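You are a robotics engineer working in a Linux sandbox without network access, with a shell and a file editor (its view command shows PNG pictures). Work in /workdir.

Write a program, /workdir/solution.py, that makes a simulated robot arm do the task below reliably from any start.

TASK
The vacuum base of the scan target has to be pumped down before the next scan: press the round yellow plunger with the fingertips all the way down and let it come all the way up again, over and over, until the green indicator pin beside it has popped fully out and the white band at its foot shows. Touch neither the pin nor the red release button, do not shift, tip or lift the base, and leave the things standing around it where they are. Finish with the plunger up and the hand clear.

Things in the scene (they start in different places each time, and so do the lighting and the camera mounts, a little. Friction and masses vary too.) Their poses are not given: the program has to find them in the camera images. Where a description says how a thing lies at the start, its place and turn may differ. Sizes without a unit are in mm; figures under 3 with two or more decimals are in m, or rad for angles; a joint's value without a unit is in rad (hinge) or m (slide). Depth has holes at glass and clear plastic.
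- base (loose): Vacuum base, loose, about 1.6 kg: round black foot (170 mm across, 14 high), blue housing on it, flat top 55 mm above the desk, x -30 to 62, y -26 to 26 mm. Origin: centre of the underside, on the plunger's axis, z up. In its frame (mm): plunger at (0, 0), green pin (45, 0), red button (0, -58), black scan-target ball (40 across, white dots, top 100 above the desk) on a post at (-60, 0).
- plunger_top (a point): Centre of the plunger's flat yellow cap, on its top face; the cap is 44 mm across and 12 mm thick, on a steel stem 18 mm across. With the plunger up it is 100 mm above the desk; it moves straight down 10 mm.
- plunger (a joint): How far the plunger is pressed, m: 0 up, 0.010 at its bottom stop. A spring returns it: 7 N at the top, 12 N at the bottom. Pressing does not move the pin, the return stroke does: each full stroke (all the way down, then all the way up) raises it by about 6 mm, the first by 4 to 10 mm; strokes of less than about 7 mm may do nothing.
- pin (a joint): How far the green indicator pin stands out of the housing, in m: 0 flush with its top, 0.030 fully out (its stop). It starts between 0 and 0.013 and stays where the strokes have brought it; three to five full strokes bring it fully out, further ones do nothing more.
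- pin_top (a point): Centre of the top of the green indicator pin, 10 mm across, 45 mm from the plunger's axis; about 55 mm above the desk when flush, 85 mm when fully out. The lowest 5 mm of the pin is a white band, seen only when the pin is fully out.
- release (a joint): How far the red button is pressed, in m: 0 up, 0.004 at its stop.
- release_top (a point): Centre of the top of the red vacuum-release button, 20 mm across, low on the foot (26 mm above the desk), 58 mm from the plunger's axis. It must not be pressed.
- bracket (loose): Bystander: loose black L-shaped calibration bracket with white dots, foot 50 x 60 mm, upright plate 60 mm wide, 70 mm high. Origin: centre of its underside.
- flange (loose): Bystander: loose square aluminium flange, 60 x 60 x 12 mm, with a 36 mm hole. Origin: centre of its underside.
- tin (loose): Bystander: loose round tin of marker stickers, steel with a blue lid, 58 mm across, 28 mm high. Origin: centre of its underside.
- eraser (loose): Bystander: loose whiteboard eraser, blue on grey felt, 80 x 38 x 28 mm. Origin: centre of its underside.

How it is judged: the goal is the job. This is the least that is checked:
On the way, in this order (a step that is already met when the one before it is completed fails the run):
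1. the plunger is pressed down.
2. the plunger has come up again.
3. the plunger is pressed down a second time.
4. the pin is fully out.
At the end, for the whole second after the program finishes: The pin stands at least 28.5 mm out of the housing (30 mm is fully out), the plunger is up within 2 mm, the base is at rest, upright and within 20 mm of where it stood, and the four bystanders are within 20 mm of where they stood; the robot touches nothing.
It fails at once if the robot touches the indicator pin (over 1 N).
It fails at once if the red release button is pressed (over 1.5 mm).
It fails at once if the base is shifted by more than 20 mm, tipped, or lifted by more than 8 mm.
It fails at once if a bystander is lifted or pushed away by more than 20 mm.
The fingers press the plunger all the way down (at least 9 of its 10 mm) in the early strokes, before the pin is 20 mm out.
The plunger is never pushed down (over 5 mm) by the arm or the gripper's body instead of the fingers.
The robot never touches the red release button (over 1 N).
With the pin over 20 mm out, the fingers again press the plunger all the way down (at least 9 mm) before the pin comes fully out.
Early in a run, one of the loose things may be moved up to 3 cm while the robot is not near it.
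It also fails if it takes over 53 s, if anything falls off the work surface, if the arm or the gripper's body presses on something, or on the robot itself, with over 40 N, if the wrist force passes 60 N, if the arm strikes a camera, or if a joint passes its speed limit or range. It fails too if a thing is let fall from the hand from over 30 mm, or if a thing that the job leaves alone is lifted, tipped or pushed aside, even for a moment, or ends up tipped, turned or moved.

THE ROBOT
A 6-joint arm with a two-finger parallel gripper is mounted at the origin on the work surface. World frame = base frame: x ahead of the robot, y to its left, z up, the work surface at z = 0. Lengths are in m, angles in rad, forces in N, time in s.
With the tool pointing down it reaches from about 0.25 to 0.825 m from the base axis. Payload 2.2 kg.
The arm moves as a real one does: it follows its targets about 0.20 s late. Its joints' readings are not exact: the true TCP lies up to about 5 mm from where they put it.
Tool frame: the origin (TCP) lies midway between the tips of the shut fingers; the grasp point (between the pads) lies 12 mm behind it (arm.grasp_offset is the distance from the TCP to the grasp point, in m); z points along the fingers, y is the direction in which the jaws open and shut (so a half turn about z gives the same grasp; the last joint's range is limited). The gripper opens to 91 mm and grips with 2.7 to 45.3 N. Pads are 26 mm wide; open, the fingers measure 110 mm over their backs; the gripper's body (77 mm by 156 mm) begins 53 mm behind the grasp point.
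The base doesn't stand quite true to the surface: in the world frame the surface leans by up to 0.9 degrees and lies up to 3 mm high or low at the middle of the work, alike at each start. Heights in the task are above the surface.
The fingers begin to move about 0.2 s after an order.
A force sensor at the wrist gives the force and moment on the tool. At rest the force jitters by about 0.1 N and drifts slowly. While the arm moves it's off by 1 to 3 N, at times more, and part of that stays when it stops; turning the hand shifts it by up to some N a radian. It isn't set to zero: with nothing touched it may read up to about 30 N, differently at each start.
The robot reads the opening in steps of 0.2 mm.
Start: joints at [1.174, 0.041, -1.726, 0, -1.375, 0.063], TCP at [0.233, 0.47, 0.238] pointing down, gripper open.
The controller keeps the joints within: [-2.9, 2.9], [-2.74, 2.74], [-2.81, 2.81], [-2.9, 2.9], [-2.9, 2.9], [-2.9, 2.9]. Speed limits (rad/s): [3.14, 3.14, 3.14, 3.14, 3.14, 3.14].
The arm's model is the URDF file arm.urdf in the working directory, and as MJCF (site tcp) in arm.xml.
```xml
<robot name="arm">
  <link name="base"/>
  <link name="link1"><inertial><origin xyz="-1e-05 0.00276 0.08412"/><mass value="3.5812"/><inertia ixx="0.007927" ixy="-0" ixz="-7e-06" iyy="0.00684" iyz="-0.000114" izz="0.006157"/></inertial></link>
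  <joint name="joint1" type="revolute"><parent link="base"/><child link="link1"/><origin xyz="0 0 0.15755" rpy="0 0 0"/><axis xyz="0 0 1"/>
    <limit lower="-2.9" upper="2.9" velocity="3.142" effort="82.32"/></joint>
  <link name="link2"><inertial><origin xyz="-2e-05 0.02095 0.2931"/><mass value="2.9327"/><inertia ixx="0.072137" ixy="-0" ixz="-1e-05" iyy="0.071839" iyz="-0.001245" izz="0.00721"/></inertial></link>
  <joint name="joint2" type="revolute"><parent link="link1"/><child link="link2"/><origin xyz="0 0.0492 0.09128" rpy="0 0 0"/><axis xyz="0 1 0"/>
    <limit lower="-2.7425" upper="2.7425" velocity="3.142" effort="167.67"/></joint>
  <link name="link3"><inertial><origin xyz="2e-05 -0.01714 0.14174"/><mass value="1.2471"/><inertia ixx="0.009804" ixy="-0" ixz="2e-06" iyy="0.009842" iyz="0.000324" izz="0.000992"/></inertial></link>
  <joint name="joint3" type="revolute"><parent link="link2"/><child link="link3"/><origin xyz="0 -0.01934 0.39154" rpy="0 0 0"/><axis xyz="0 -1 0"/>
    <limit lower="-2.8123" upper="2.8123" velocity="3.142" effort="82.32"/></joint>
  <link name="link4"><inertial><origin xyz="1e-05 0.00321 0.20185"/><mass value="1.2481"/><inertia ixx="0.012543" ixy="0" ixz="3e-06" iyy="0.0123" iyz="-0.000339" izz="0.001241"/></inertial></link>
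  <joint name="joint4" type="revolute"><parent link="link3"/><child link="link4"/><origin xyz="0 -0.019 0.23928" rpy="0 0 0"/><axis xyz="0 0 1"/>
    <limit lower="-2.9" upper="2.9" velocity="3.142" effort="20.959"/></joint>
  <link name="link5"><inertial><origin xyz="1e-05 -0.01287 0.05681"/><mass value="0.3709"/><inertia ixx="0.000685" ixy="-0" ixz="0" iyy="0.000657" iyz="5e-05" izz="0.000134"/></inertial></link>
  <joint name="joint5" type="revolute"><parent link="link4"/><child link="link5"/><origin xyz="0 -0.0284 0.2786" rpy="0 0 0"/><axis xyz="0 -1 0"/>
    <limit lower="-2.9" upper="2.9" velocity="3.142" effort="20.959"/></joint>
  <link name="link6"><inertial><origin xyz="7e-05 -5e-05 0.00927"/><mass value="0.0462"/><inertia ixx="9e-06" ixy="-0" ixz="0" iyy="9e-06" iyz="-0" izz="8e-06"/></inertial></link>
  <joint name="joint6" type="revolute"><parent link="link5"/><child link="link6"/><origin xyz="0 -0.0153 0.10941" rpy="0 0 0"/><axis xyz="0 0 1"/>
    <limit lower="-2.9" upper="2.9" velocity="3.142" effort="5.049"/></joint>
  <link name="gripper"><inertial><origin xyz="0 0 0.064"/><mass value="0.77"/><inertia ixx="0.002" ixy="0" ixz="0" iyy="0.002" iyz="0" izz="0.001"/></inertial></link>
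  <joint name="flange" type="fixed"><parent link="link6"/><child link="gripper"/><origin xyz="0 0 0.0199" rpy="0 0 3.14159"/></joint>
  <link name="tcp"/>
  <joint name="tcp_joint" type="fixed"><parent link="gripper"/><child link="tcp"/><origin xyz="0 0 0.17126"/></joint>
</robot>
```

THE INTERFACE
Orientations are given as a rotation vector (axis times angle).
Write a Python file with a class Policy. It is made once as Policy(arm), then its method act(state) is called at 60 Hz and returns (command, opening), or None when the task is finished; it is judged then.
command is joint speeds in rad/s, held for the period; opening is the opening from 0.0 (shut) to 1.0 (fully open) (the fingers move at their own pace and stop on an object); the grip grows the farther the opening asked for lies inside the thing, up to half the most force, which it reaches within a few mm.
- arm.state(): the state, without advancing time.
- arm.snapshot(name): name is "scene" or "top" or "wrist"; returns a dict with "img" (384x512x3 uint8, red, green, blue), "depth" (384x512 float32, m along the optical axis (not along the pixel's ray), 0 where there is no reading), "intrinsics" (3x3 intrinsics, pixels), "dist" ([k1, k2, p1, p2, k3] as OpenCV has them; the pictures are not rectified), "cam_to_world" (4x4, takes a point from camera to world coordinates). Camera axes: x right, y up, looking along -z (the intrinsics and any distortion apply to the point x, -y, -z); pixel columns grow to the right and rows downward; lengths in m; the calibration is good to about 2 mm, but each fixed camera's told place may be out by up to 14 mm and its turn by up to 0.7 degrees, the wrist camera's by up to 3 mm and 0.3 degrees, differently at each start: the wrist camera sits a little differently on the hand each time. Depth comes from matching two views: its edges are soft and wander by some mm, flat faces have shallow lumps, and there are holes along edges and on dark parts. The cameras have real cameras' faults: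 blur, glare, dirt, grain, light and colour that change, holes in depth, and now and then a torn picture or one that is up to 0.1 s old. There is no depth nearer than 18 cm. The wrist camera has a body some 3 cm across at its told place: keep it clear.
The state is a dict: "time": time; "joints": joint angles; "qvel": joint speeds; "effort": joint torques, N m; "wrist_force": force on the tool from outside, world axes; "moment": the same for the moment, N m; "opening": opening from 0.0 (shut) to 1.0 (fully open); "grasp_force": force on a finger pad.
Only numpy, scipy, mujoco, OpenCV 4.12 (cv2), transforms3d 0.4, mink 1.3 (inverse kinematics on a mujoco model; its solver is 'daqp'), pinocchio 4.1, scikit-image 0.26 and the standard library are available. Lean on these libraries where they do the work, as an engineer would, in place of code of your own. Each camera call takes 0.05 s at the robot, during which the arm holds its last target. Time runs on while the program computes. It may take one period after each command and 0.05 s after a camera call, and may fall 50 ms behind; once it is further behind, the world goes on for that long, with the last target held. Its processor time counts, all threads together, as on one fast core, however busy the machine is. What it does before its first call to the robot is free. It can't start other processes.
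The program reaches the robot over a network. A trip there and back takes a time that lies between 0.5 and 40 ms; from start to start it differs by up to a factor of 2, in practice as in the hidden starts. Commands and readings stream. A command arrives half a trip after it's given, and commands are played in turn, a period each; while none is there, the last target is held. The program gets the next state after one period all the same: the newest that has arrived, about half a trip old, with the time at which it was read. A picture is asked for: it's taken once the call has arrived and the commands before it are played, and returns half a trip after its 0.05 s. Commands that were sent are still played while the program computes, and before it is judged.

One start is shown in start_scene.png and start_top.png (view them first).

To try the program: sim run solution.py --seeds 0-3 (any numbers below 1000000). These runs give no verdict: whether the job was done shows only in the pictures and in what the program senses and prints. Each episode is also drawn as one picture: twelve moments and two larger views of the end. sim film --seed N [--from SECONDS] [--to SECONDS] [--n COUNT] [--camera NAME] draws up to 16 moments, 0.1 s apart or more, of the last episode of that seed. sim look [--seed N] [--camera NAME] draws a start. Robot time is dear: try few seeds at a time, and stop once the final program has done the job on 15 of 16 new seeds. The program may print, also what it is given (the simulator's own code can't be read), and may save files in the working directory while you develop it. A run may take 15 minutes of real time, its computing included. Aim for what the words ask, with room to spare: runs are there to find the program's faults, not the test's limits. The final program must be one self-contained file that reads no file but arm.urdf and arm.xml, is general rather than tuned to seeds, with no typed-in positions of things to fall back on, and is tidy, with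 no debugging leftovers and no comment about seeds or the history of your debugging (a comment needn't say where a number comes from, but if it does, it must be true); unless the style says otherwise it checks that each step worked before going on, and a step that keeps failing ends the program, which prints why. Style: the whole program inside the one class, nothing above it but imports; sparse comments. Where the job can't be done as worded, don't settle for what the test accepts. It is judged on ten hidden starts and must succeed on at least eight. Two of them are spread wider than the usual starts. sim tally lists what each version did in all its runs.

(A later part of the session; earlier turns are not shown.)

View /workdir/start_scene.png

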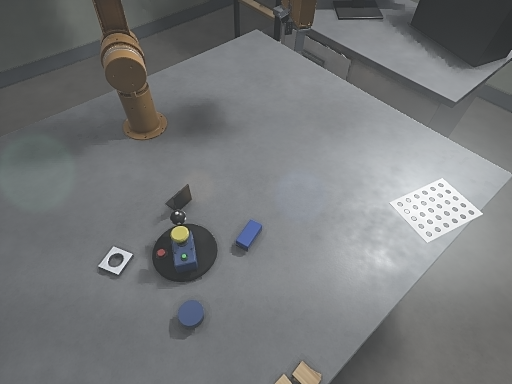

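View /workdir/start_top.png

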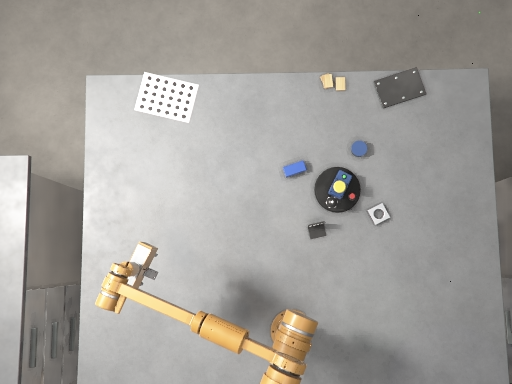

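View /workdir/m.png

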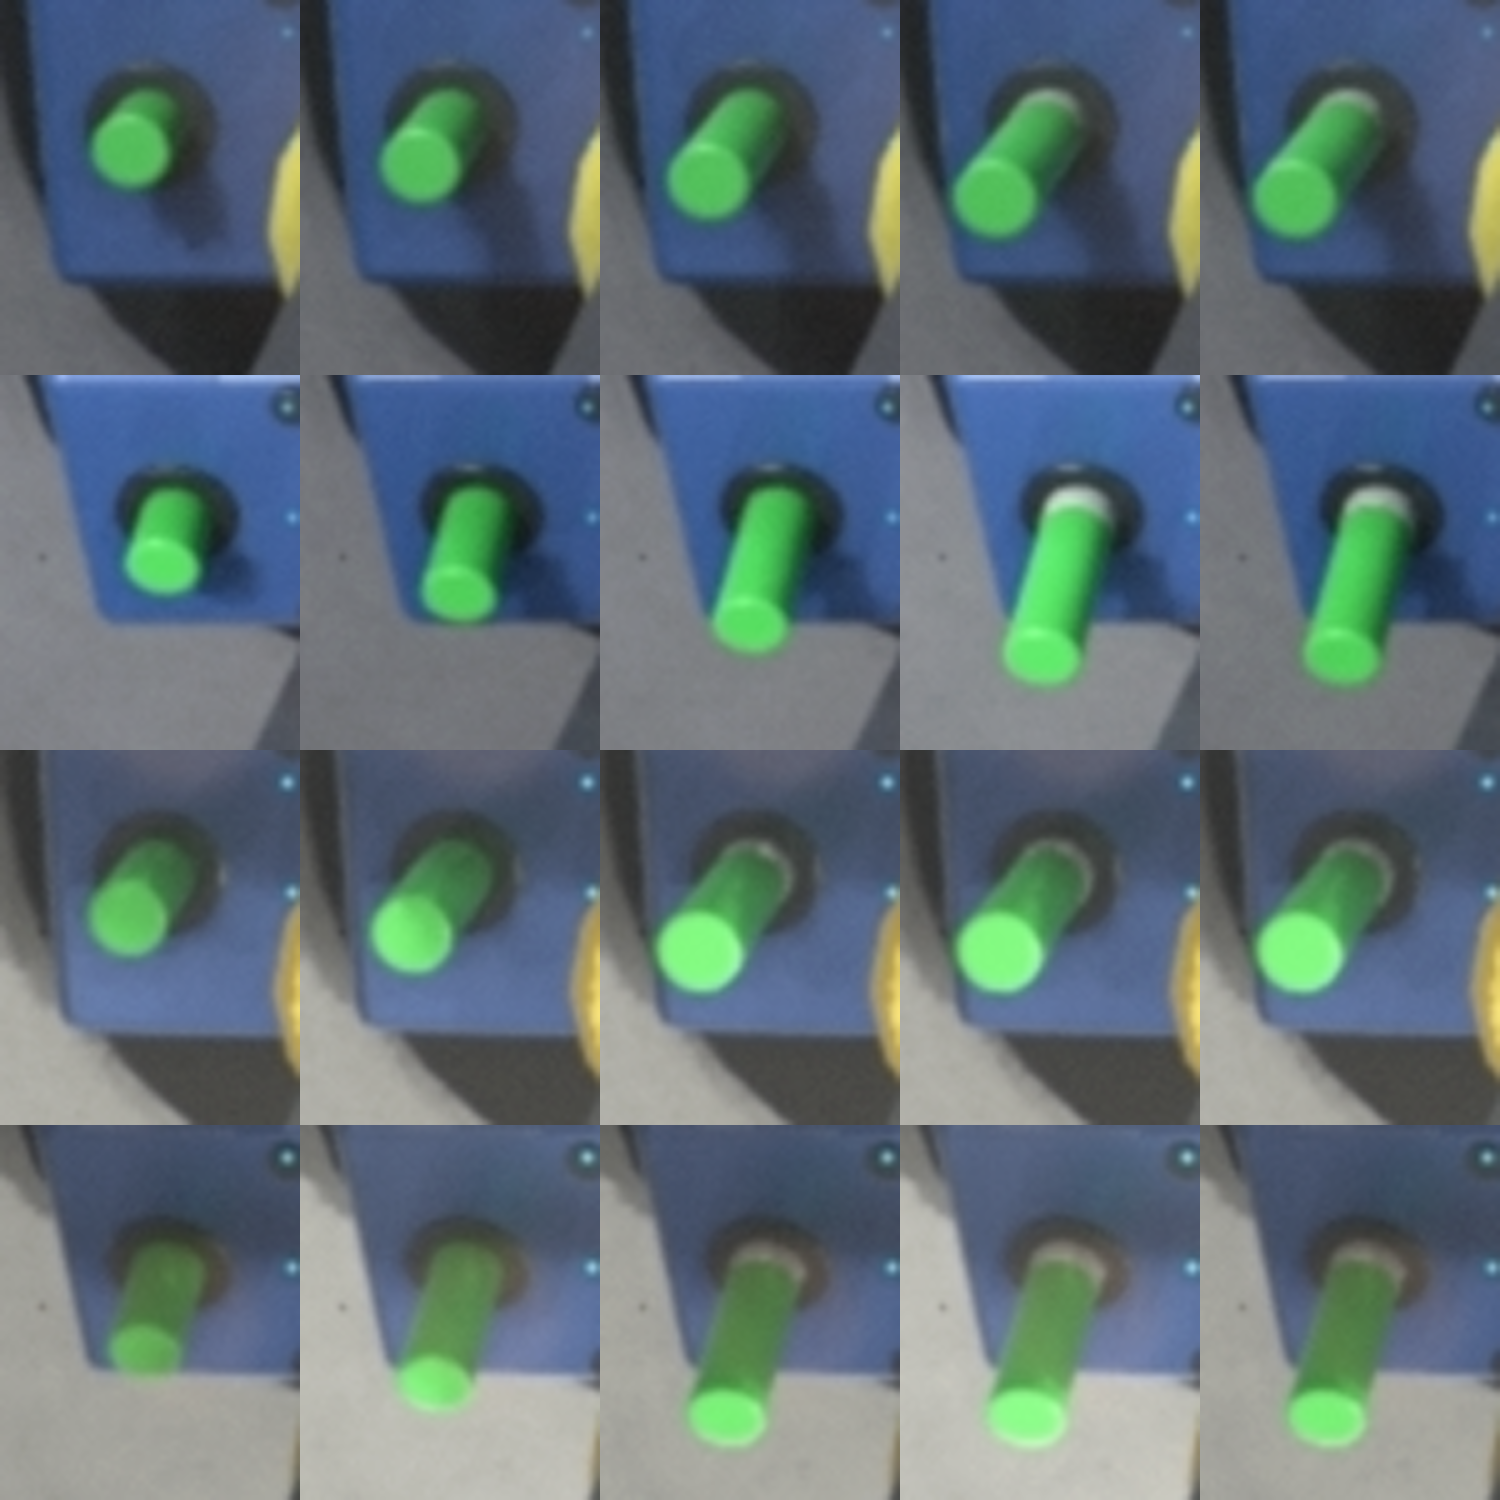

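```bash
cd /workdir; cat > solution.py <<'E'
import itertools

import cv2
import mink
import mujoco
import numpy as np
from scipy.spatial.transform import Rotation


class Policy:
    """Pumps the plunger with shut fingertips and reads the pin with the wrist camera after each stroke."""

    DT = 1 / 60
    UP = np.array([0.0, 0.0, 1.0])

    CAP_HEIGHT, CAP_RADIUS, CAP_THICKNESS = 0.100, 0.022, 0.012
    PIN_OFFSET, PIN_RADIUS, HOUSING_BELOW_CAP = 0.045, 0.005, 0.045
    BUTTON_OFFSET, BUTTON_BELOW_CAP = 0.058, 0.074
    YELLOW, GREEN, RED = (58, 16), (120, 45), (0, 18)  # hue and tolerance, degrees

    SURVEY_GAP, GAUGE_GAP, APPROACH_GAP = 0.12, 0.04, 0.010
    PRESS_SPEED, LIFT_SPEED, FULL_TRAVEL = 0.012, 0.03, 0.009
    TOUCH_FORCE, STOP_FORCE, MOST_FORCE = 4.0, 16.0, 25.0
    SIDE_GIVE = 0.0004  # m/s per N
    PIN_LONG, PIN_OUT = 0.021, 0.027
    LAST_STROKE_TIME = 43.0

    def __init__(self, arm):
        self.arm = arm
        model = mujoco.MjModel.from_xml_path("arm.xml")
        self.config = mink.Configuration(model)
        self.task = mink.FrameTask("tcp", "site", position_cost=1.0, orientation_cost=0.3)
        self.limits = [mink.ConfigurationLimit(model, min_distance_from_limits=0.1)]
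        self.state = self.target = None
        self.steps = self.job()

    def act(self, state):
        self.state = state
        if self.target is None:
            self.target = np.array(state["joints"], float)
        goal = next(self.steps, None)
        if goal is None:
            return None
        speed = np.clip((goal - self.target) / self.DT, -2.2, 2.2)
        self.target = self.target + speed * self.DT
        return speed, 0.0

    # The job: generators that yield one joint target per period

    def job(self):
        try:
            guess = yield from self.locate()
            for attempt in range(3):
                cap, to_pin = yield from self.survey(guess)
                trouble = yield from self.pump(cap, to_pin, attempt)
                if trouble is None:
                    break
                print(f"Looking again: {trouble}.")
                guess = cap
            else:
                raise RuntimeError(trouble)
        except RuntimeError as error:
            print(f"Stopped: {error}.")
        pos, rot = self.fk(self.target)
        yield from self.glide(self.ik(pos + 0.06 * self.UP, rot, self.target, 20))
        yield from self.hold(0.3)

    def locate(self):
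        for _ in range(5):
            caps = [self.find_cap(self.look(name), slack=0.5) for name in ("scene", "top")]
            caps = [cap for cap in caps if cap is not None]
            if caps:
                return np.r_[caps[0][:2], self.CAP_HEIGHT]
            yield from self.hold(0.2)
        raise RuntimeError("neither fixed camera shows the yellow cap")

    def survey(self, guess):
        """Finds the cap and the direction to the pin from above."""
        for turn, back in ((0.0, 0.04), (0.8, 0.07), (-0.8, 0.02)):
            yaw = np.arctan2(guess[1], guess[0]) + turn
            rot = self.pointing_down(yaw)
            joints = self.reach(guess + self.SURVEY_GAP * self.UP - back * rot[:, 0], rot)
            if joints is None:
                continue
            yield from self.glide(joints)
            yield from self.hold(0.5)
            for _ in range(2):
                view = self.look("wrist")
                cap = self.find_cap(view)
                if cap is None:
                    continue
                guess, to_pin = cap, self.find_direction(view, cap)
                if to_pin is not None:
                    return cap, to_pin
        raise RuntimeError("the wrist camera does not show the base from any pose in reach")

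    def pump(self, cap, to_pin, attempt):
        """Strokes until the pin is fully out. Returns None then, or why a new survey is needed."""
        rot, gauge_joints = self.plan_hand(cap, to_pin, attempt)
        feet, last_top, idle = [], None, 0
        while True:
            yield from self.glide(gauge_joints, 1.0)
            yield from self.hold(0.5)
            reading = self.gauge(cap, to_pin, known=bool(feet))
            if reading is None:
                return "the cap or the pin is not seen where it should be"
            seen_cap, low, top, band = reading
            if not feet:
                cap = seen_cap
            if np.linalg.norm((seen_cap - cap)[:2]) > 0.004:
                return "the base has moved"
            if seen_cap[2] < cap[2] - 0.002:
                return "the plunger has not come up"

            # A short pin is green down to its foot, which is the zero for its height.
            is_long = top - low > self.PIN_LONG
            if not feet or not is_long:
                feet.append(low)
            height = top - np.median(feet)
            idle = idle + 1 if last_top is not None and top - last_top < 0.002 else 0
            last_top = top
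            print(f"Pin about {1000 * height:.0f} mm out, white band {'seen' if band else 'not seen'}.")
            if is_long and band + (height > self.PIN_OUT) + (idle > 0) >= 2:
                print("Done: the pin is fully out and the plunger is up.")
                return None
            if idle >= 2:
                raise RuntimeError("full strokes no longer raise the pin, yet it is not seen fully out")
            if self.state["time"] > self.LAST_STROKE_TIME:
                raise RuntimeError("no time is left for another stroke")
            if not (yield from self.stroke(cap, rot)):
                return "the plunger was not felt to reach its bottom stop"

    def stroke(self, cap, rot):
        """Presses to the hard stop and lifts off. Returns whether the whole travel was felt."""
        pos = cap + self.APPROACH_GAP * self.UP
        yield from self.glide(self.ik(pos, rot, self.target, 30), 1.1)
        yield from self.hold(0.25)
        tare = yield from self.mean_force(0.15)

        force, travel, free_z = np.zeros(3), 0.0, pos[2]
        while force[2] < (self.STOP_FORCE if travel > self.FULL_TRAVEL else self.MOST_FORCE):
            force += 0.5 * (self.state["wrist_force"] - tare - force)
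            z = self.fk(self.state["joints"])[0][2]
            if force[2] < self.TOUCH_FORCE:
                free_z = z
            else:
                # Giving way sideways keeps the flexing arm from dragging the base.
                pos[:2] = cap[:2] + np.clip(pos[:2] - cap[:2] + self.SIDE_GIVE * force[:2] * self.DT, -0.004, 0.004)
            travel = free_z - z
            if free_z < cap[2] - 0.008 or travel > 0.014 or pos[2] < cap[2] - 0.03:
                break
            pos[2] -= self.PRESS_SPEED * self.DT
            yield self.ik(pos, rot, self.target)
        force = (yield from self.mean_force(0.2)) - tare
        travel = free_z - self.fk(self.state["joints"])[0][2]

        while pos[2] < cap[2] + self.APPROACH_GAP:
            pos[:2] += 0.08 * (cap - pos)[:2]
            pos[2] += self.LIFT_SPEED * self.DT
            yield self.ik(pos, rot, self.target)
        print(f"Stroke of {1000 * travel:.1f} mm, ending at {force[2]:.0f} N.")
        return travel > self.FULL_TRAVEL and force[2] > self.STOP_FORCE

    def plan_hand(self, cap, to_pin, attempt):
        """Picks the pressing orientation and a tilted pose that sees the pin from the side."""
        across = np.arctan2(to_pin[1], to_pin[0]) + np.pi / 2
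        sides = sorted((across, across + np.pi), key=lambda a: -(cap[0] * np.cos(a) + cap[1] * np.sin(a)))
        if attempt % 2:
            sides.reverse()
        for tilt, skew, side in itertools.product((0.5, 0.35, 0.2), (0.0, 0.4, -0.4), sides):
            rot = self.pointing_down(side + skew)
            press = self.reach(cap - 0.02 * self.UP, rot)
            tilted = rot @ Rotation.from_euler("y", -tilt).as_matrix()
            gauge = self.reach(cap + self.GAUGE_GAP * self.UP, tilted)
            if press is not None and gauge is not None and np.abs(gauge - press).max() < 1.0:
                return rot, gauge
        raise RuntimeError("the plunger is out of reach")

    # Motion

    def hold(self, seconds):
        for _ in range(round(seconds / self.DT)):
            yield self.target

    def mean_force(self, seconds):
        forces = []
        for target in self.hold(seconds):
            yield target
            forces.append(self.state["wrist_force"])
        return np.mean(forces, axis=0)

    def glide(self, goal, least_seconds=0.8):
        start = self.target
        count = round(max(least_seconds, 1.2 * np.abs(goal - start).max()) / self.DT)
        for s in np.arange(1, count + 1) / count:
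            yield start + (goal - start) * s**3 * (10 - 15 * s + 6 * s**2)

    def fk(self, joints):
        self.config.update(joints)
        pose = self.config.get_transform_frame_to_world("tcp", "site")
        return pose.translation().copy(), pose.rotation().as_matrix()

    def ik(self, pos, rot, joints, rounds=2):
        self.config.update(joints)
        self.task.set_target(mink.SE3.from_rotation_and_translation(mink.SO3.from_matrix(rot), pos))
        for _ in range(rounds):
            step = mink.solve_ik(self.config, [self.task], 1.0, "daqp", damping=1e-6, limits=self.limits)
            size = np.abs(step).max()
            self.config.integrate_inplace(step / max(1.0, size / 0.3), 1.0)
            if size < 1e-4:
                break
        return self.config.q.copy()

    def reach(self, pos, rot):
        """Elbow-up joints for a pose, or None if it is out of easy reach."""
        bearing = np.arctan2(pos[1], pos[0])
        roll = (bearing - np.arctan2(rot[1, 0], rot[0, 0]) + np.pi) % (2 * np.pi) - np.pi
        joints = self.ik(pos, rot, np.array([bearing, 0.3, -1.6, 0.0, -1.2, np.clip(roll, -2.7, 2.7)]), 25)
        got_pos, got_rot = self.fk(joints)
        exact = np.linalg.norm(got_pos - pos) < 0.001 and np.abs(got_rot - rot).max() < 0.01
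        return joints if exact and -2.6 < joints[2] < -0.5 and abs(joints[5]) < 2.75 else None

    @staticmethod
    def pointing_down(yaw):
        c, s = np.cos(yaw), np.sin(yaw)
        return np.array([[c, s, 0.0], [s, -c, 0.0], [0.0, 0.0, -1.0]])

    # Vision

    def look(self, name):
        view = dict(self.arm.snapshot(name))
        rgb = cv2.GaussianBlur(view["img"], (3, 3), 0).astype(np.float32) / 255
        grey = np.median(rgb[::8, ::8].reshape(-1, 3), axis=0) + 1e-3
        view["rgb"] = (rgb * (grey.mean() / grey)).astype(np.float32)
        view["hsv"] = cv2.cvtColor(view["rgb"], cv2.COLOR_RGB2HSV)
        view["dist"] = np.asarray(view["dist"], float)
        view["eye"] = view["cam_to_world"][:3, 3]
        return view

    @staticmethod
    def rays(view, pixels):
        pixels = np.asarray(pixels, float).reshape(-1, 1, 2)
        flat = cv2.undistortPoints(pixels, view["intrinsics"], view["dist"])[:, 0]
        return np.c_[flat[:, 0], -flat[:, 1], -np.ones(len(flat))] @ view["cam_to_world"][:3, :3].T

    @staticmethod
    def project(view, points):
        local = (points.reshape(-1, 3) - view["eye"]) @ view["cam_to_world"][:3, :3] * [1, -1, -1]
        pixels = cv2.projectPoints(local, np.zeros(3), np.zeros(3), view["intrinsics"], view["dist"])[0]
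        return pixels.reshape(*points.shape[:-1], 2).astype(np.float32)

    def blobs(self, view, colour, least_saturation):
        """Yields the convex outline, central ray and pixel area of each patch of a colour, largest first."""
        hue, saturation, value = cv2.split(view["hsv"])
        off_hue = np.abs(hue - colour[0])
        mask = (np.minimum(off_hue, 360 - off_hue) < colour[1]) & (saturation > least_saturation) & (value > 0.15)
        mask = cv2.morphologyEx(mask.astype(np.uint8), cv2.MORPH_OPEN, np.ones((3, 3), np.uint8))
        contours = cv2.findContours(mask, cv2.RETR_EXTERNAL, cv2.CHAIN_APPROX_SIMPLE)[0]
        for contour in sorted(contours, key=cv2.contourArea, reverse=True)[:8]:
            hull = cv2.convexHull(contour)
            m = cv2.moments(hull)
            if m["m00"] > 20:
                centre = np.array([m["m10"], m["m01"]]) / m["m00"]
                yield hull, self.rays(view, centre)[0], m["m00"] + cv2.arcLength(hull, True) / 2

    def find_cap(self, view, slack=0.25):
        """Centre of the cap's top: a yellow patch of the right size at the right height."""
        eye, depth = view["eye"], view["depth"]
        for least_saturation in (0.25, 0.12):
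            for hull, ray, area in self.blobs(view, self.YELLOW, least_saturation):
                inside = cv2.fillConvexPoly(np.zeros(depth.shape, np.uint8), hull, 1)
                v, u = np.nonzero(cv2.erode(inside, None) & (depth > 0))
                if len(u) < 15:
                    continue
                z = np.percentile(eye[2] + self.rays(view, np.c_[u, v])[:, 2] * depth[v, u], 65)
                distance = (z - self.CAP_THICKNESS / 2 - eye[2]) / ray[2]
                centre = eye + distance * ray
                outline = self.CAP_RADIUS * (
                    np.pi * self.CAP_RADIUS * abs(ray[2]) + 2 * self.CAP_THICKNESS * np.hypot(*ray[:2])
                )
                size = area / outline * (distance / view["intrinsics"][0, 0]) ** 2
                if abs(size - 1) < slack and abs(z - self.CAP_HEIGHT) < 0.1 * slack and 0.2 < np.hypot(*centre[:2]) < 0.9:
                    return np.r_[centre[:2], z]
        return None

    def find_direction(self, view, cap):
        """Level unit vector from the plunger to the pin, by the pin and by the red button."""
        angles = []
        for colour, drop, radius, to_pin in (
            (self.GREEN, self.HOUSING_BELOW_CAP - 0.005, self.PIN_OFFSET, 0.0),
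            (self.RED, self.BUTTON_BELOW_CAP, self.BUTTON_OFFSET, np.pi / 2),
        ):
            for _, ray, _ in self.blobs(view, colour, 0.25):
                x, y, _ = view["eye"] + ray * (cap[2] - drop - view["eye"][2]) / ray[2] - cap
                if abs(np.hypot(x, y) - radius) < 0.007:
                    angles.append(np.arctan2(y, x) + to_pin)
                    break
        if not angles or np.cos(angles[0] - angles[-1]) < np.cos(0.25):
            return None
        direction = np.array([np.cos(angles).sum(), np.sin(angles).sum(), 0.0])
        return direction / np.linalg.norm(direction)

    def gauge(self, cap, to_pin, known):
        """Median of three pictures: the cap, the heights where the pin's green begins and ends, and the band."""
        readings = []
        for _ in range(6):
            view = self.look("wrist")
            seen_cap = self.find_cap(view)
            if seen_cap is None:
                continue
            foot = (cap if known else seen_cap) + self.PIN_OFFSET * to_pin - self.HOUSING_BELOW_CAP * self.UP
            pin = self.read_pin(view, foot)
            if pin is not None:
                readings.append(np.r_[seen_cap, pin])
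            if len(readings) == 3:
                *seen_cap, low, top, contrast = np.median(readings, axis=0)
                return np.array(seen_cap), low, top, int(contrast > 1.15)
        return None

    def read_pin(self, view, foot):
        # Resample the picture on the upright plane through the pin, in half millimetres.
        sight = foot - view["eye"]
        sideways = np.cross(sight, self.UP) / np.hypot(*sight[:2])
        heights, offsets = np.arange(-0.030, 0.050, 0.0005), np.arange(-0.014, 0.014, 0.0005)
        grid = foot + heights[:, None, None] * self.UP + offsets[None, :, None] * sideways
        patch = cv2.remap(view["rgb"], self.project(view, grid), None, cv2.INTER_LINEAR)
        red, green, blue = cv2.split(patch)
        greenness = (green - np.maximum(red, blue)) / (green + 0.02)

        count, labels, stats, centres = cv2.connectedComponentsWithStats((greenness > 0.1).astype(np.uint8))
        if count < 2:
            return None
        pin = 1 + np.argmax(stats[1:, cv2.CC_STAT_AREA])
        middle = round(centres[pin, 0])
        if stats[pin, cv2.CC_STAT_AREA] < 150 or not 4 <= middle < len(offsets) - 4:
            return None
        strip = np.s_[:, middle - 4 : middle + 5]
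        on_pin = (labels == pin) & (greenness > 0.5 * np.median(greenness[labels == pin]))
        rows = np.flatnonzero(on_pin[strip].mean(axis=1) > 0.5)
        if len(rows) < 8 or rows[0] < 16:
            return None

        # Seen from above, the near rim of the foot looks lower and the far rim of the top higher.
        rim = self.PIN_RADIUS / np.hypot(*sight[:2])
        low, top = foot[2] + heights[rows[[0, -1]]]
        low += rim * (view["eye"][2] - low)
        top -= rim * (view["eye"][2] - top)

        # The band holds more red than both the green above it and the dark collar below it.
        redness, edge = red[strip].mean(axis=1), rows[0]
        around = max(redness[edge - 16 : edge - 9].min(), redness[edge + 3 : edge + 9].mean())
        return low, top, redness[edge - 6 : edge - 1].mean() / (around + 1e-3)
E
cat > off.py <<'E'
import pickle,numpy as np,time,cv2
from solution import Policy
np.set_printoptions(precision=4,suppress=True)
class A:
    def snapshot(s,n): return s.v
a=A(); p=Policy(a)
for f in ('d/r0.591.pkl','d/r0.604.pkl'):
  log,F=pickle.load(open(f,'rb'))
  for n,_,t,v in log:
    a.v=v; t0=time.time(); view=p.look(n)
    if n!='wrist': print(n,p.find_cap(view,.5)); continue
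    if t=='survey': cap=p.find_cap(view); d=p.find_direction(view,cap); print(cap,d,time.time()-t0)
    else:
      r=p.read_pin(view,cap+.045*d-.045*p.UP); print(t,np.array(r)*[1e3,1e3,1],(r[1]-r[0])*1e3,time.time()-t0)
# reach and clearance over the workspace
q0=np.array([1.174, 0.041, -1.726, 0, -1.375, 0.063])
def low(a,b): return min(p.fk(a+(b-a)*s)[0][2] for s in np.linspace(0,1,21))
for r in (.3,.35,.4,.5,.6,.7,.75,.8):
  out=[];tm=0;fail=0
  for az in (-.8,0,.7):
   for yaw in np.arange(0,6.28,.3):
    for att in (0,1):
     cap=np.array([r*np.cos(az),r*np.sin(az),.1]); R=p.pointing_down(az)
     s=p.reach(cap+.12*p.UP-.04*R[:,0],R)
     t0=time.time()
     try: rot,g=p.plan_hand(cap,np.array([np.cos(yaw),np.sin(yaw),0]),att)
     except RuntimeError: fail+=1; continue
     tm=max(tm,time.time()-t0)
     if s is None: fail+=1000; continue
     ap=p.ik(cap+.01*p.UP,rot,g,30)
     out.append([low(q0,s),low(s,g),low(g,ap),np.arccos(-p.fk(g)[1][2,2]),-np.linalg.norm(p.fk(ap)[0]-cap-.01*p.UP),-np.abs(g-ap).max()])
  print(r,fail,np.min(out,0) if out else None,tm)
E
python3 off.py
```

```text
top [0.5779 0.1972 0.0916]
scene [0.5908 0.1683 0.0937]
[0.5882 0.1746 0.1024] [0.1858 0.9826 0.    ] 0.0071353912353515625
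hover0 [56.1482 64.3188  0.9532] 8.170637821924482 0.004923105239868164
hover1 [55.651  67.9126  0.9612] 12.261642647084805 0.0043087005615234375
tilt1 [54.7942 67.1089  0.7531] 12.314695353480259 0.004179239273071289
hover2 [55.6573 73.6875  0.9268] 18.03018927191066 0.004091501235961914
tilt2 [54.3296 73.7695  0.7876] 19.439922475268336 0.0046863555908203125
hover3 [55.1828 79.4674  0.9367] 24.284590219626175 0.004094839096069336
tilt3 [54.8158 79.9355  0.6991] 25.11978491134026 0.004106044769287109
hover4 [61.3512 85.7735  1.1753] 24.42229753430973 0.003981828689575195
tilt4 [59.678  86.1011  1.5859] 26.423188802188594 0.0042569637298583984
hover5 [61.3499 85.7747  1.1709] 24.424772859223953 0.004084110260009766
tilt5 [59.678  86.1011  1.6252] 26.423179656822768 0.003994464874267578
top [ 0.6218 -0.0751  0.1039]
scene [ 0.5978 -0.0706  0.0969]
[ 0.6031 -0.0774  0.0997] [ 0.2674 -0.9636  0.    ] 0.007117509841918945
hover0 [67.3691 75.7044  0.8962] 8.335302089782697 0.0046539306640625
hover1 [66.9176 82.0106  0.8885] 15.093017642672388 0.004174470901489258
tilt1 [62.5035 79.6832  0.7165] 17.179641637369958 0.004292726516723633
hover2 [66.4309 88.3443  0.9112] 21.91336239189563 0.00421905517578125
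tilt2 [62.9914 85.8529  0.7467] 22.86155886122487 0.004181861877441406
hover3 [73.0553 94.1394  1.4143] 21.08411970609944 0.00420689582824707
tilt3 [68.334  92.0247  1.3056] 23.690694941914796 0.004203319549560547
hover4 [73.0539 94.1408  1.3163] 21.086908795762472 0.004319667816162109
tilt4 [67.8483 91.5103  1.3061] 23.662025616952867 0.004292964935302734
hover5 [73.054  94.6675  1.3079] 21.613535267366952 0.004211902618408203
tilt5 [68.334  92.0247  1.3232] 23.69066574986077 0.004099369049072266
0.3 0 [ 0.22    0.14    0.1096  0.5    -0.     -0.6584] 0.003485441207885742
0.35 0 [ 0.22    0.14    0.1096  0.5    -0.     -0.6343] 0.0038712024688720703
0.4 0 [ 0.22    0.14    0.1096  0.5    -0.     -0.6166] 0.003213167190551758
0.5 0 [ 0.22    0.14    0.1096  0.5    -0.     -0.5841] 0.002148151397705078
0.6 0 [ 0.22    0.14    0.1096  0.5    -0.     -0.6263] 0.0018665790557861328
0.7 0 [ 0.22    0.14    0.1096  0.5    -0.     -0.7222] 0.0025177001953125
0.75 0 [ 0.22    0.14    0.1096  0.5    -0.     -0.6578] 0.0065059661865234375
0.8 0 [ 0.22    0.14    0.1096  0.5    -0.     -0.6283] 0.010992765426635742
```

```bash
cd /workdir; python3 - <<'E'
s=open('solution.py').read()
s=s.replace("self.gauge(cap, to_pin, known=bool(feet))","self.gauge(to_pin)")
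s=s.replace("def gauge(self, cap, to_pin, known):","def gauge(self, to_pin):")
s=s.replace("""            seen_cap = self.find_cap(view)
            if seen_cap is None:
                continue
            foot = (cap if known else seen_cap) + self.PIN_OFFSET * to_pin - self.HOUSING_BELOW_CAP * self.UP
            pin = self.read_pin(view, foot)
            if pin is not None:
                readings.append(np.r_[seen_cap, pin])
            if len(readings) == 3:
                *seen_cap, low, top, contrast = np.median(readings, axis=0)
                return np.array(seen_cap), low, top, int(contrast > 1.15)
""","""            cap = self.find_cap(view)
            if cap is None:
                continue
            pin = self.read_pin(view, cap + self.PIN_OFFSET * to_pin - self.HOUSING_BELOW_CAP * self.UP)
            if pin is not None:
                readings.append(np.r_[cap, pin])
            if len(readings) == 3:
                *cap, low, top, contrast = np.median(readings, axis=0)
                return np.array(cap), low, top, bool(contrast > self.BAND_CONTRAST)
""")
s=s.replace("PIN_LONG, PIN_OUT = 0.021, 0.027","PIN_LONG, PIN_OUT, BAND_CONTRAST = 0.020, 0.027, 1.12")
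s=s.replace("if is_long and band + (height > self.PIN_OUT) + (idle > 0) >= 2:","if is_long and sum((band, height > self.PIN_OUT, idle > 0)) >= 2:")
open('solution.py','w').write(s)
E
cat > tail.txt <<'E'


_P = Policy
class Policy(_P):
    def __init__(self, arm):
        super().__init__(arm); self.log=[]; self.F=[]; self.name=None
        np.set_printoptions(precision=4, suppress=True)
    def look(self, name):
        v=super().look(name)
        self.log.append((name,self.state['time'],'%.1f'%self.state['time'],{k:v[k] for k in ('img','depth','intrinsics','dist','cam_to_world')}))
        return v
    def survey(self, g):
        r = yield from super().survey(g); print('  guess',g,'survey',*r); self.name=self.name or '%.3f_%.3f'%tuple(r[0][:2]); return r
    def gauge(self, d):
        self.c=[]; r=super().gauge(d); print('  gauge',None if r is None else (r[0],np.array(r[1:3])),np.array(self.c)); return r
    def read_pin(self,v,f):
        r=super().read_pin(v,f); self.c.append(r[2] if r else -1); return r
    def act(self, st):
        r=super().act(st)
        self.F.append(np.r_[st['time'],st['joints'],self.target,st['wrist_force'],st['opening']])
        if r is None:
            import pickle; pickle.dump((self.log,np.array(self.F)),open('d/s%s.pkl'%self.name,'wb'))
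        return r
E
cat solution.py tail.txt > dev.py; sim run dev.py --seeds 3-6; ls d
```

```text
seed 3: ran (32.62 s)
  peaks (forces smoothed over 0.04 s; joint_speed as a share of its limit): {'wrist_N': 28.42, 'joint_speed': 0.48}
  printed:
      guess [ 0.489  -0.0875  0.1   ] survey [ 0.4948 -0.0941  0.1041] [-0.612   0.7909  0.    ]
      gauge (array([ 0.4962, -0.0926,  0.1021]), array([0.0585, 0.0637])) [0.8298 0.7674 0.7434]
    Pin about 5 mm out, white band not seen.
    Stroke of 10.2 mm, ending at 24 N.
      gauge (array([ 0.4962, -0.0927,  0.1021]), array([0.0585, 0.0705])) [0.7262 0.7192 0.7019]
    Pin about 12 mm out, white band not seen.
    Stroke of 9.9 mm, ending at 23 N.
      gauge (array([ 0.4962, -0.0926,  0.1021]), array([0.0585, 0.0767])) [0.7391 0.7168 0.6802]
    Pin about 18 mm out, white band not seen.
    Stroke of 9.9 mm, ending at 23 N.
      gauge (array([ 0.4963, -0.0926,  0.1021]), array([0.0585, 0.0829])) [0.7134 0.7047 0.6887]
    Pin about 24 mm out, white band not seen.
    Stroke of 10.0 mm, ending at 23 N.
      gauge (array([ 0.4962, -0.0926,  0.1021]), array([0.0638, 0.089 ])) [1.9709 1.8933 2.0478]
    Pin about 31 mm out, white band seen.
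    Done: the pin is fully out and the plunger is up.
seed 4: ran (25.37 s)
  peaks (forces smoothed over 0.04 s; joint_speed as a share of its limit): {'wrist_N': 25.82, 'joint_speed': 0.47}
  printed:
      guess [ 0.5806 -0.0114  0.1   ] survey [ 0.5939 -0.0101  0.0993] [0.9618 0.2736 0.    ]
      gauge (array([ 0.5941, -0.0124,  0.0984]), array([0.0534, 0.0632])) [0.7498 0.804  0.6775]
    Pin about 10 mm out, white band not seen.
    Stroke of 10.2 mm, ending at 21 N.
      gauge (array([ 0.594 , -0.0131,  0.0984]), array([0.0544, 0.0713])) [0.8061 0.8092 0.7947]
    Pin about 17 mm out, white band not seen.
    Stroke of 10.0 mm, ending at 21 N.
      gauge (array([ 0.5942, -0.0122,  0.0984]), array([0.0534, 0.0766])) [0.8713 0.9652 0.8345]
    Pin about 23 mm out, white band not seen.
    Stroke of 9.9 mm, ending at 21 N.
      gauge (array([ 0.5943, -0.0122,  0.0984]), array([0.0587, 0.0822])) [1.9968 1.9302 1.9321]
    Pin about 28 mm out, white band seen.
    Done: the pin is fully out and the plunger is up.
seed 5: ran (25.37 s)
  peaks (forces smoothed over 0.04 s; joint_speed as a share of its limit): {'wrist_N': 27.12, 'joint_speed': 0.47}
  printed:
      guess [0.6683 0.0347 0.1   ] survey [0.6761 0.0397 0.099 ] [0.5072 0.8618 0.    ]
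      gauge (array([0.6758, 0.038 , 0.0969]), array([0.0529, 0.0642])) [0.527  0.481  0.4953]
    Pin about 11 mm out, white band not seen.
    Stroke of 10.1 mm, ending at 22 N.
      gauge (array([0.6758, 0.038 , 0.0969]), array([0.0524, 0.0705])) [0.4354 0.4054 0.4618]
    Pin about 18 mm out, white band not seen.
    Stroke of 9.9 mm, ending at 22 N.
      gauge (array([0.6758, 0.038 , 0.0969]), array([0.0524, 0.0771])) [0.5242 0.3864 0.4772]
    Pin about 25 mm out, white band not seen.
    Stroke of 10.0 mm, ending at 23 N.
      gauge (array([0.6758, 0.038 , 0.0969]), array([0.0582, 0.0828])) [2.69   2.8315 2.5319]
    Pin about 30 mm out, white band seen.
    Done: the pin is fully out and the plunger is up.
seed 6: ran (46.78 s)
  peaks (forces smoothed over 0.04 s; joint_speed as a share of its limit): {'wrist_N': 25.18, 'joint_speed': 0.48}
  printed:
      guess [ 0.5481 -0.1476  0.1   ] survey [ 0.548  -0.1485  0.104 ] [0.2232 0.9748 0.    ]
      gauge (array([ 0.5503, -0.1499,  0.1022]), array([0.0611, 0.0618])) [0.7351 0.7714 0.7085]
    Pin about 1 mm out, white band not seen.
    Stroke of 10.2 mm, ending at 22 N.
      gauge (array([ 0.5501, -0.1498,  0.1022]), array([0.0688, 0.0705])) [0.7289 0.7915 0.7196]
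    Pin about 6 mm out, white band not seen.
    Stroke of 9.9 mm, ending at 21 N.
      gauge (array([ 0.5501, -0.1498,  0.1022]), array([0.0732, 0.0763])) [0.9698 0.9894 0.9497]
    Pin about 7 mm out, white band not seen.
    Stroke of 10.0 mm, ending at 21 N.
      gauge (array([ 0.5503, -0.1497,  0.1022]), array([0.0712, 0.0829])) [1.0187 1.0168 1.0051]
    Pin about 13 mm out, white band not seen.
    Stroke of 10.0 mm, ending at 21 N.
      gauge (array([ 0.5502, -0.1497,  0.1022]), array([0.0727, 0.0881])) [1.0184 1.0115 1.0111]
    Pin about 17 mm out, white band not seen.
    Stroke of 9.9 mm, ending at 21 N.
      gauge (array([ 0.5503, -0.1498,  0.1022]), array([0.0736, 0.0886])) [1.0082 1.0172 0.9728]
    Pin about 17 mm out, white band not seen.
    Stroke of 10.0 mm, ending at 21 N.
      gauge (array([ 0.5504, -0.1499,  0.1022]), array([0.0737, 0.0881])) [1.0293 1.0161 1.015 ]
    Pin about 15 mm out, white band not seen.
    Stopped: full strokes no longer raise the pin, yet it is not seen fully out.
seed 3 drawn, picture: /workdir/pics/film_8_3.png
seed 4 drawn, picture: /workdir/pics/film_8_4.png
seed 5 drawn, picture: /workdir/pics/film_8_5.png
seed 6 drawn, picture: /workdir/pics/film_8_6.png
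4 run
p1799221657044.pkl
p1799221657046.pkl
r0.591.pkl
r0.604.pkl
s0.495_-0.094.pkl
s0.548_-0.148.pkl
s0.594_-0.010.pkl
s0.676_0.040.pkl
```

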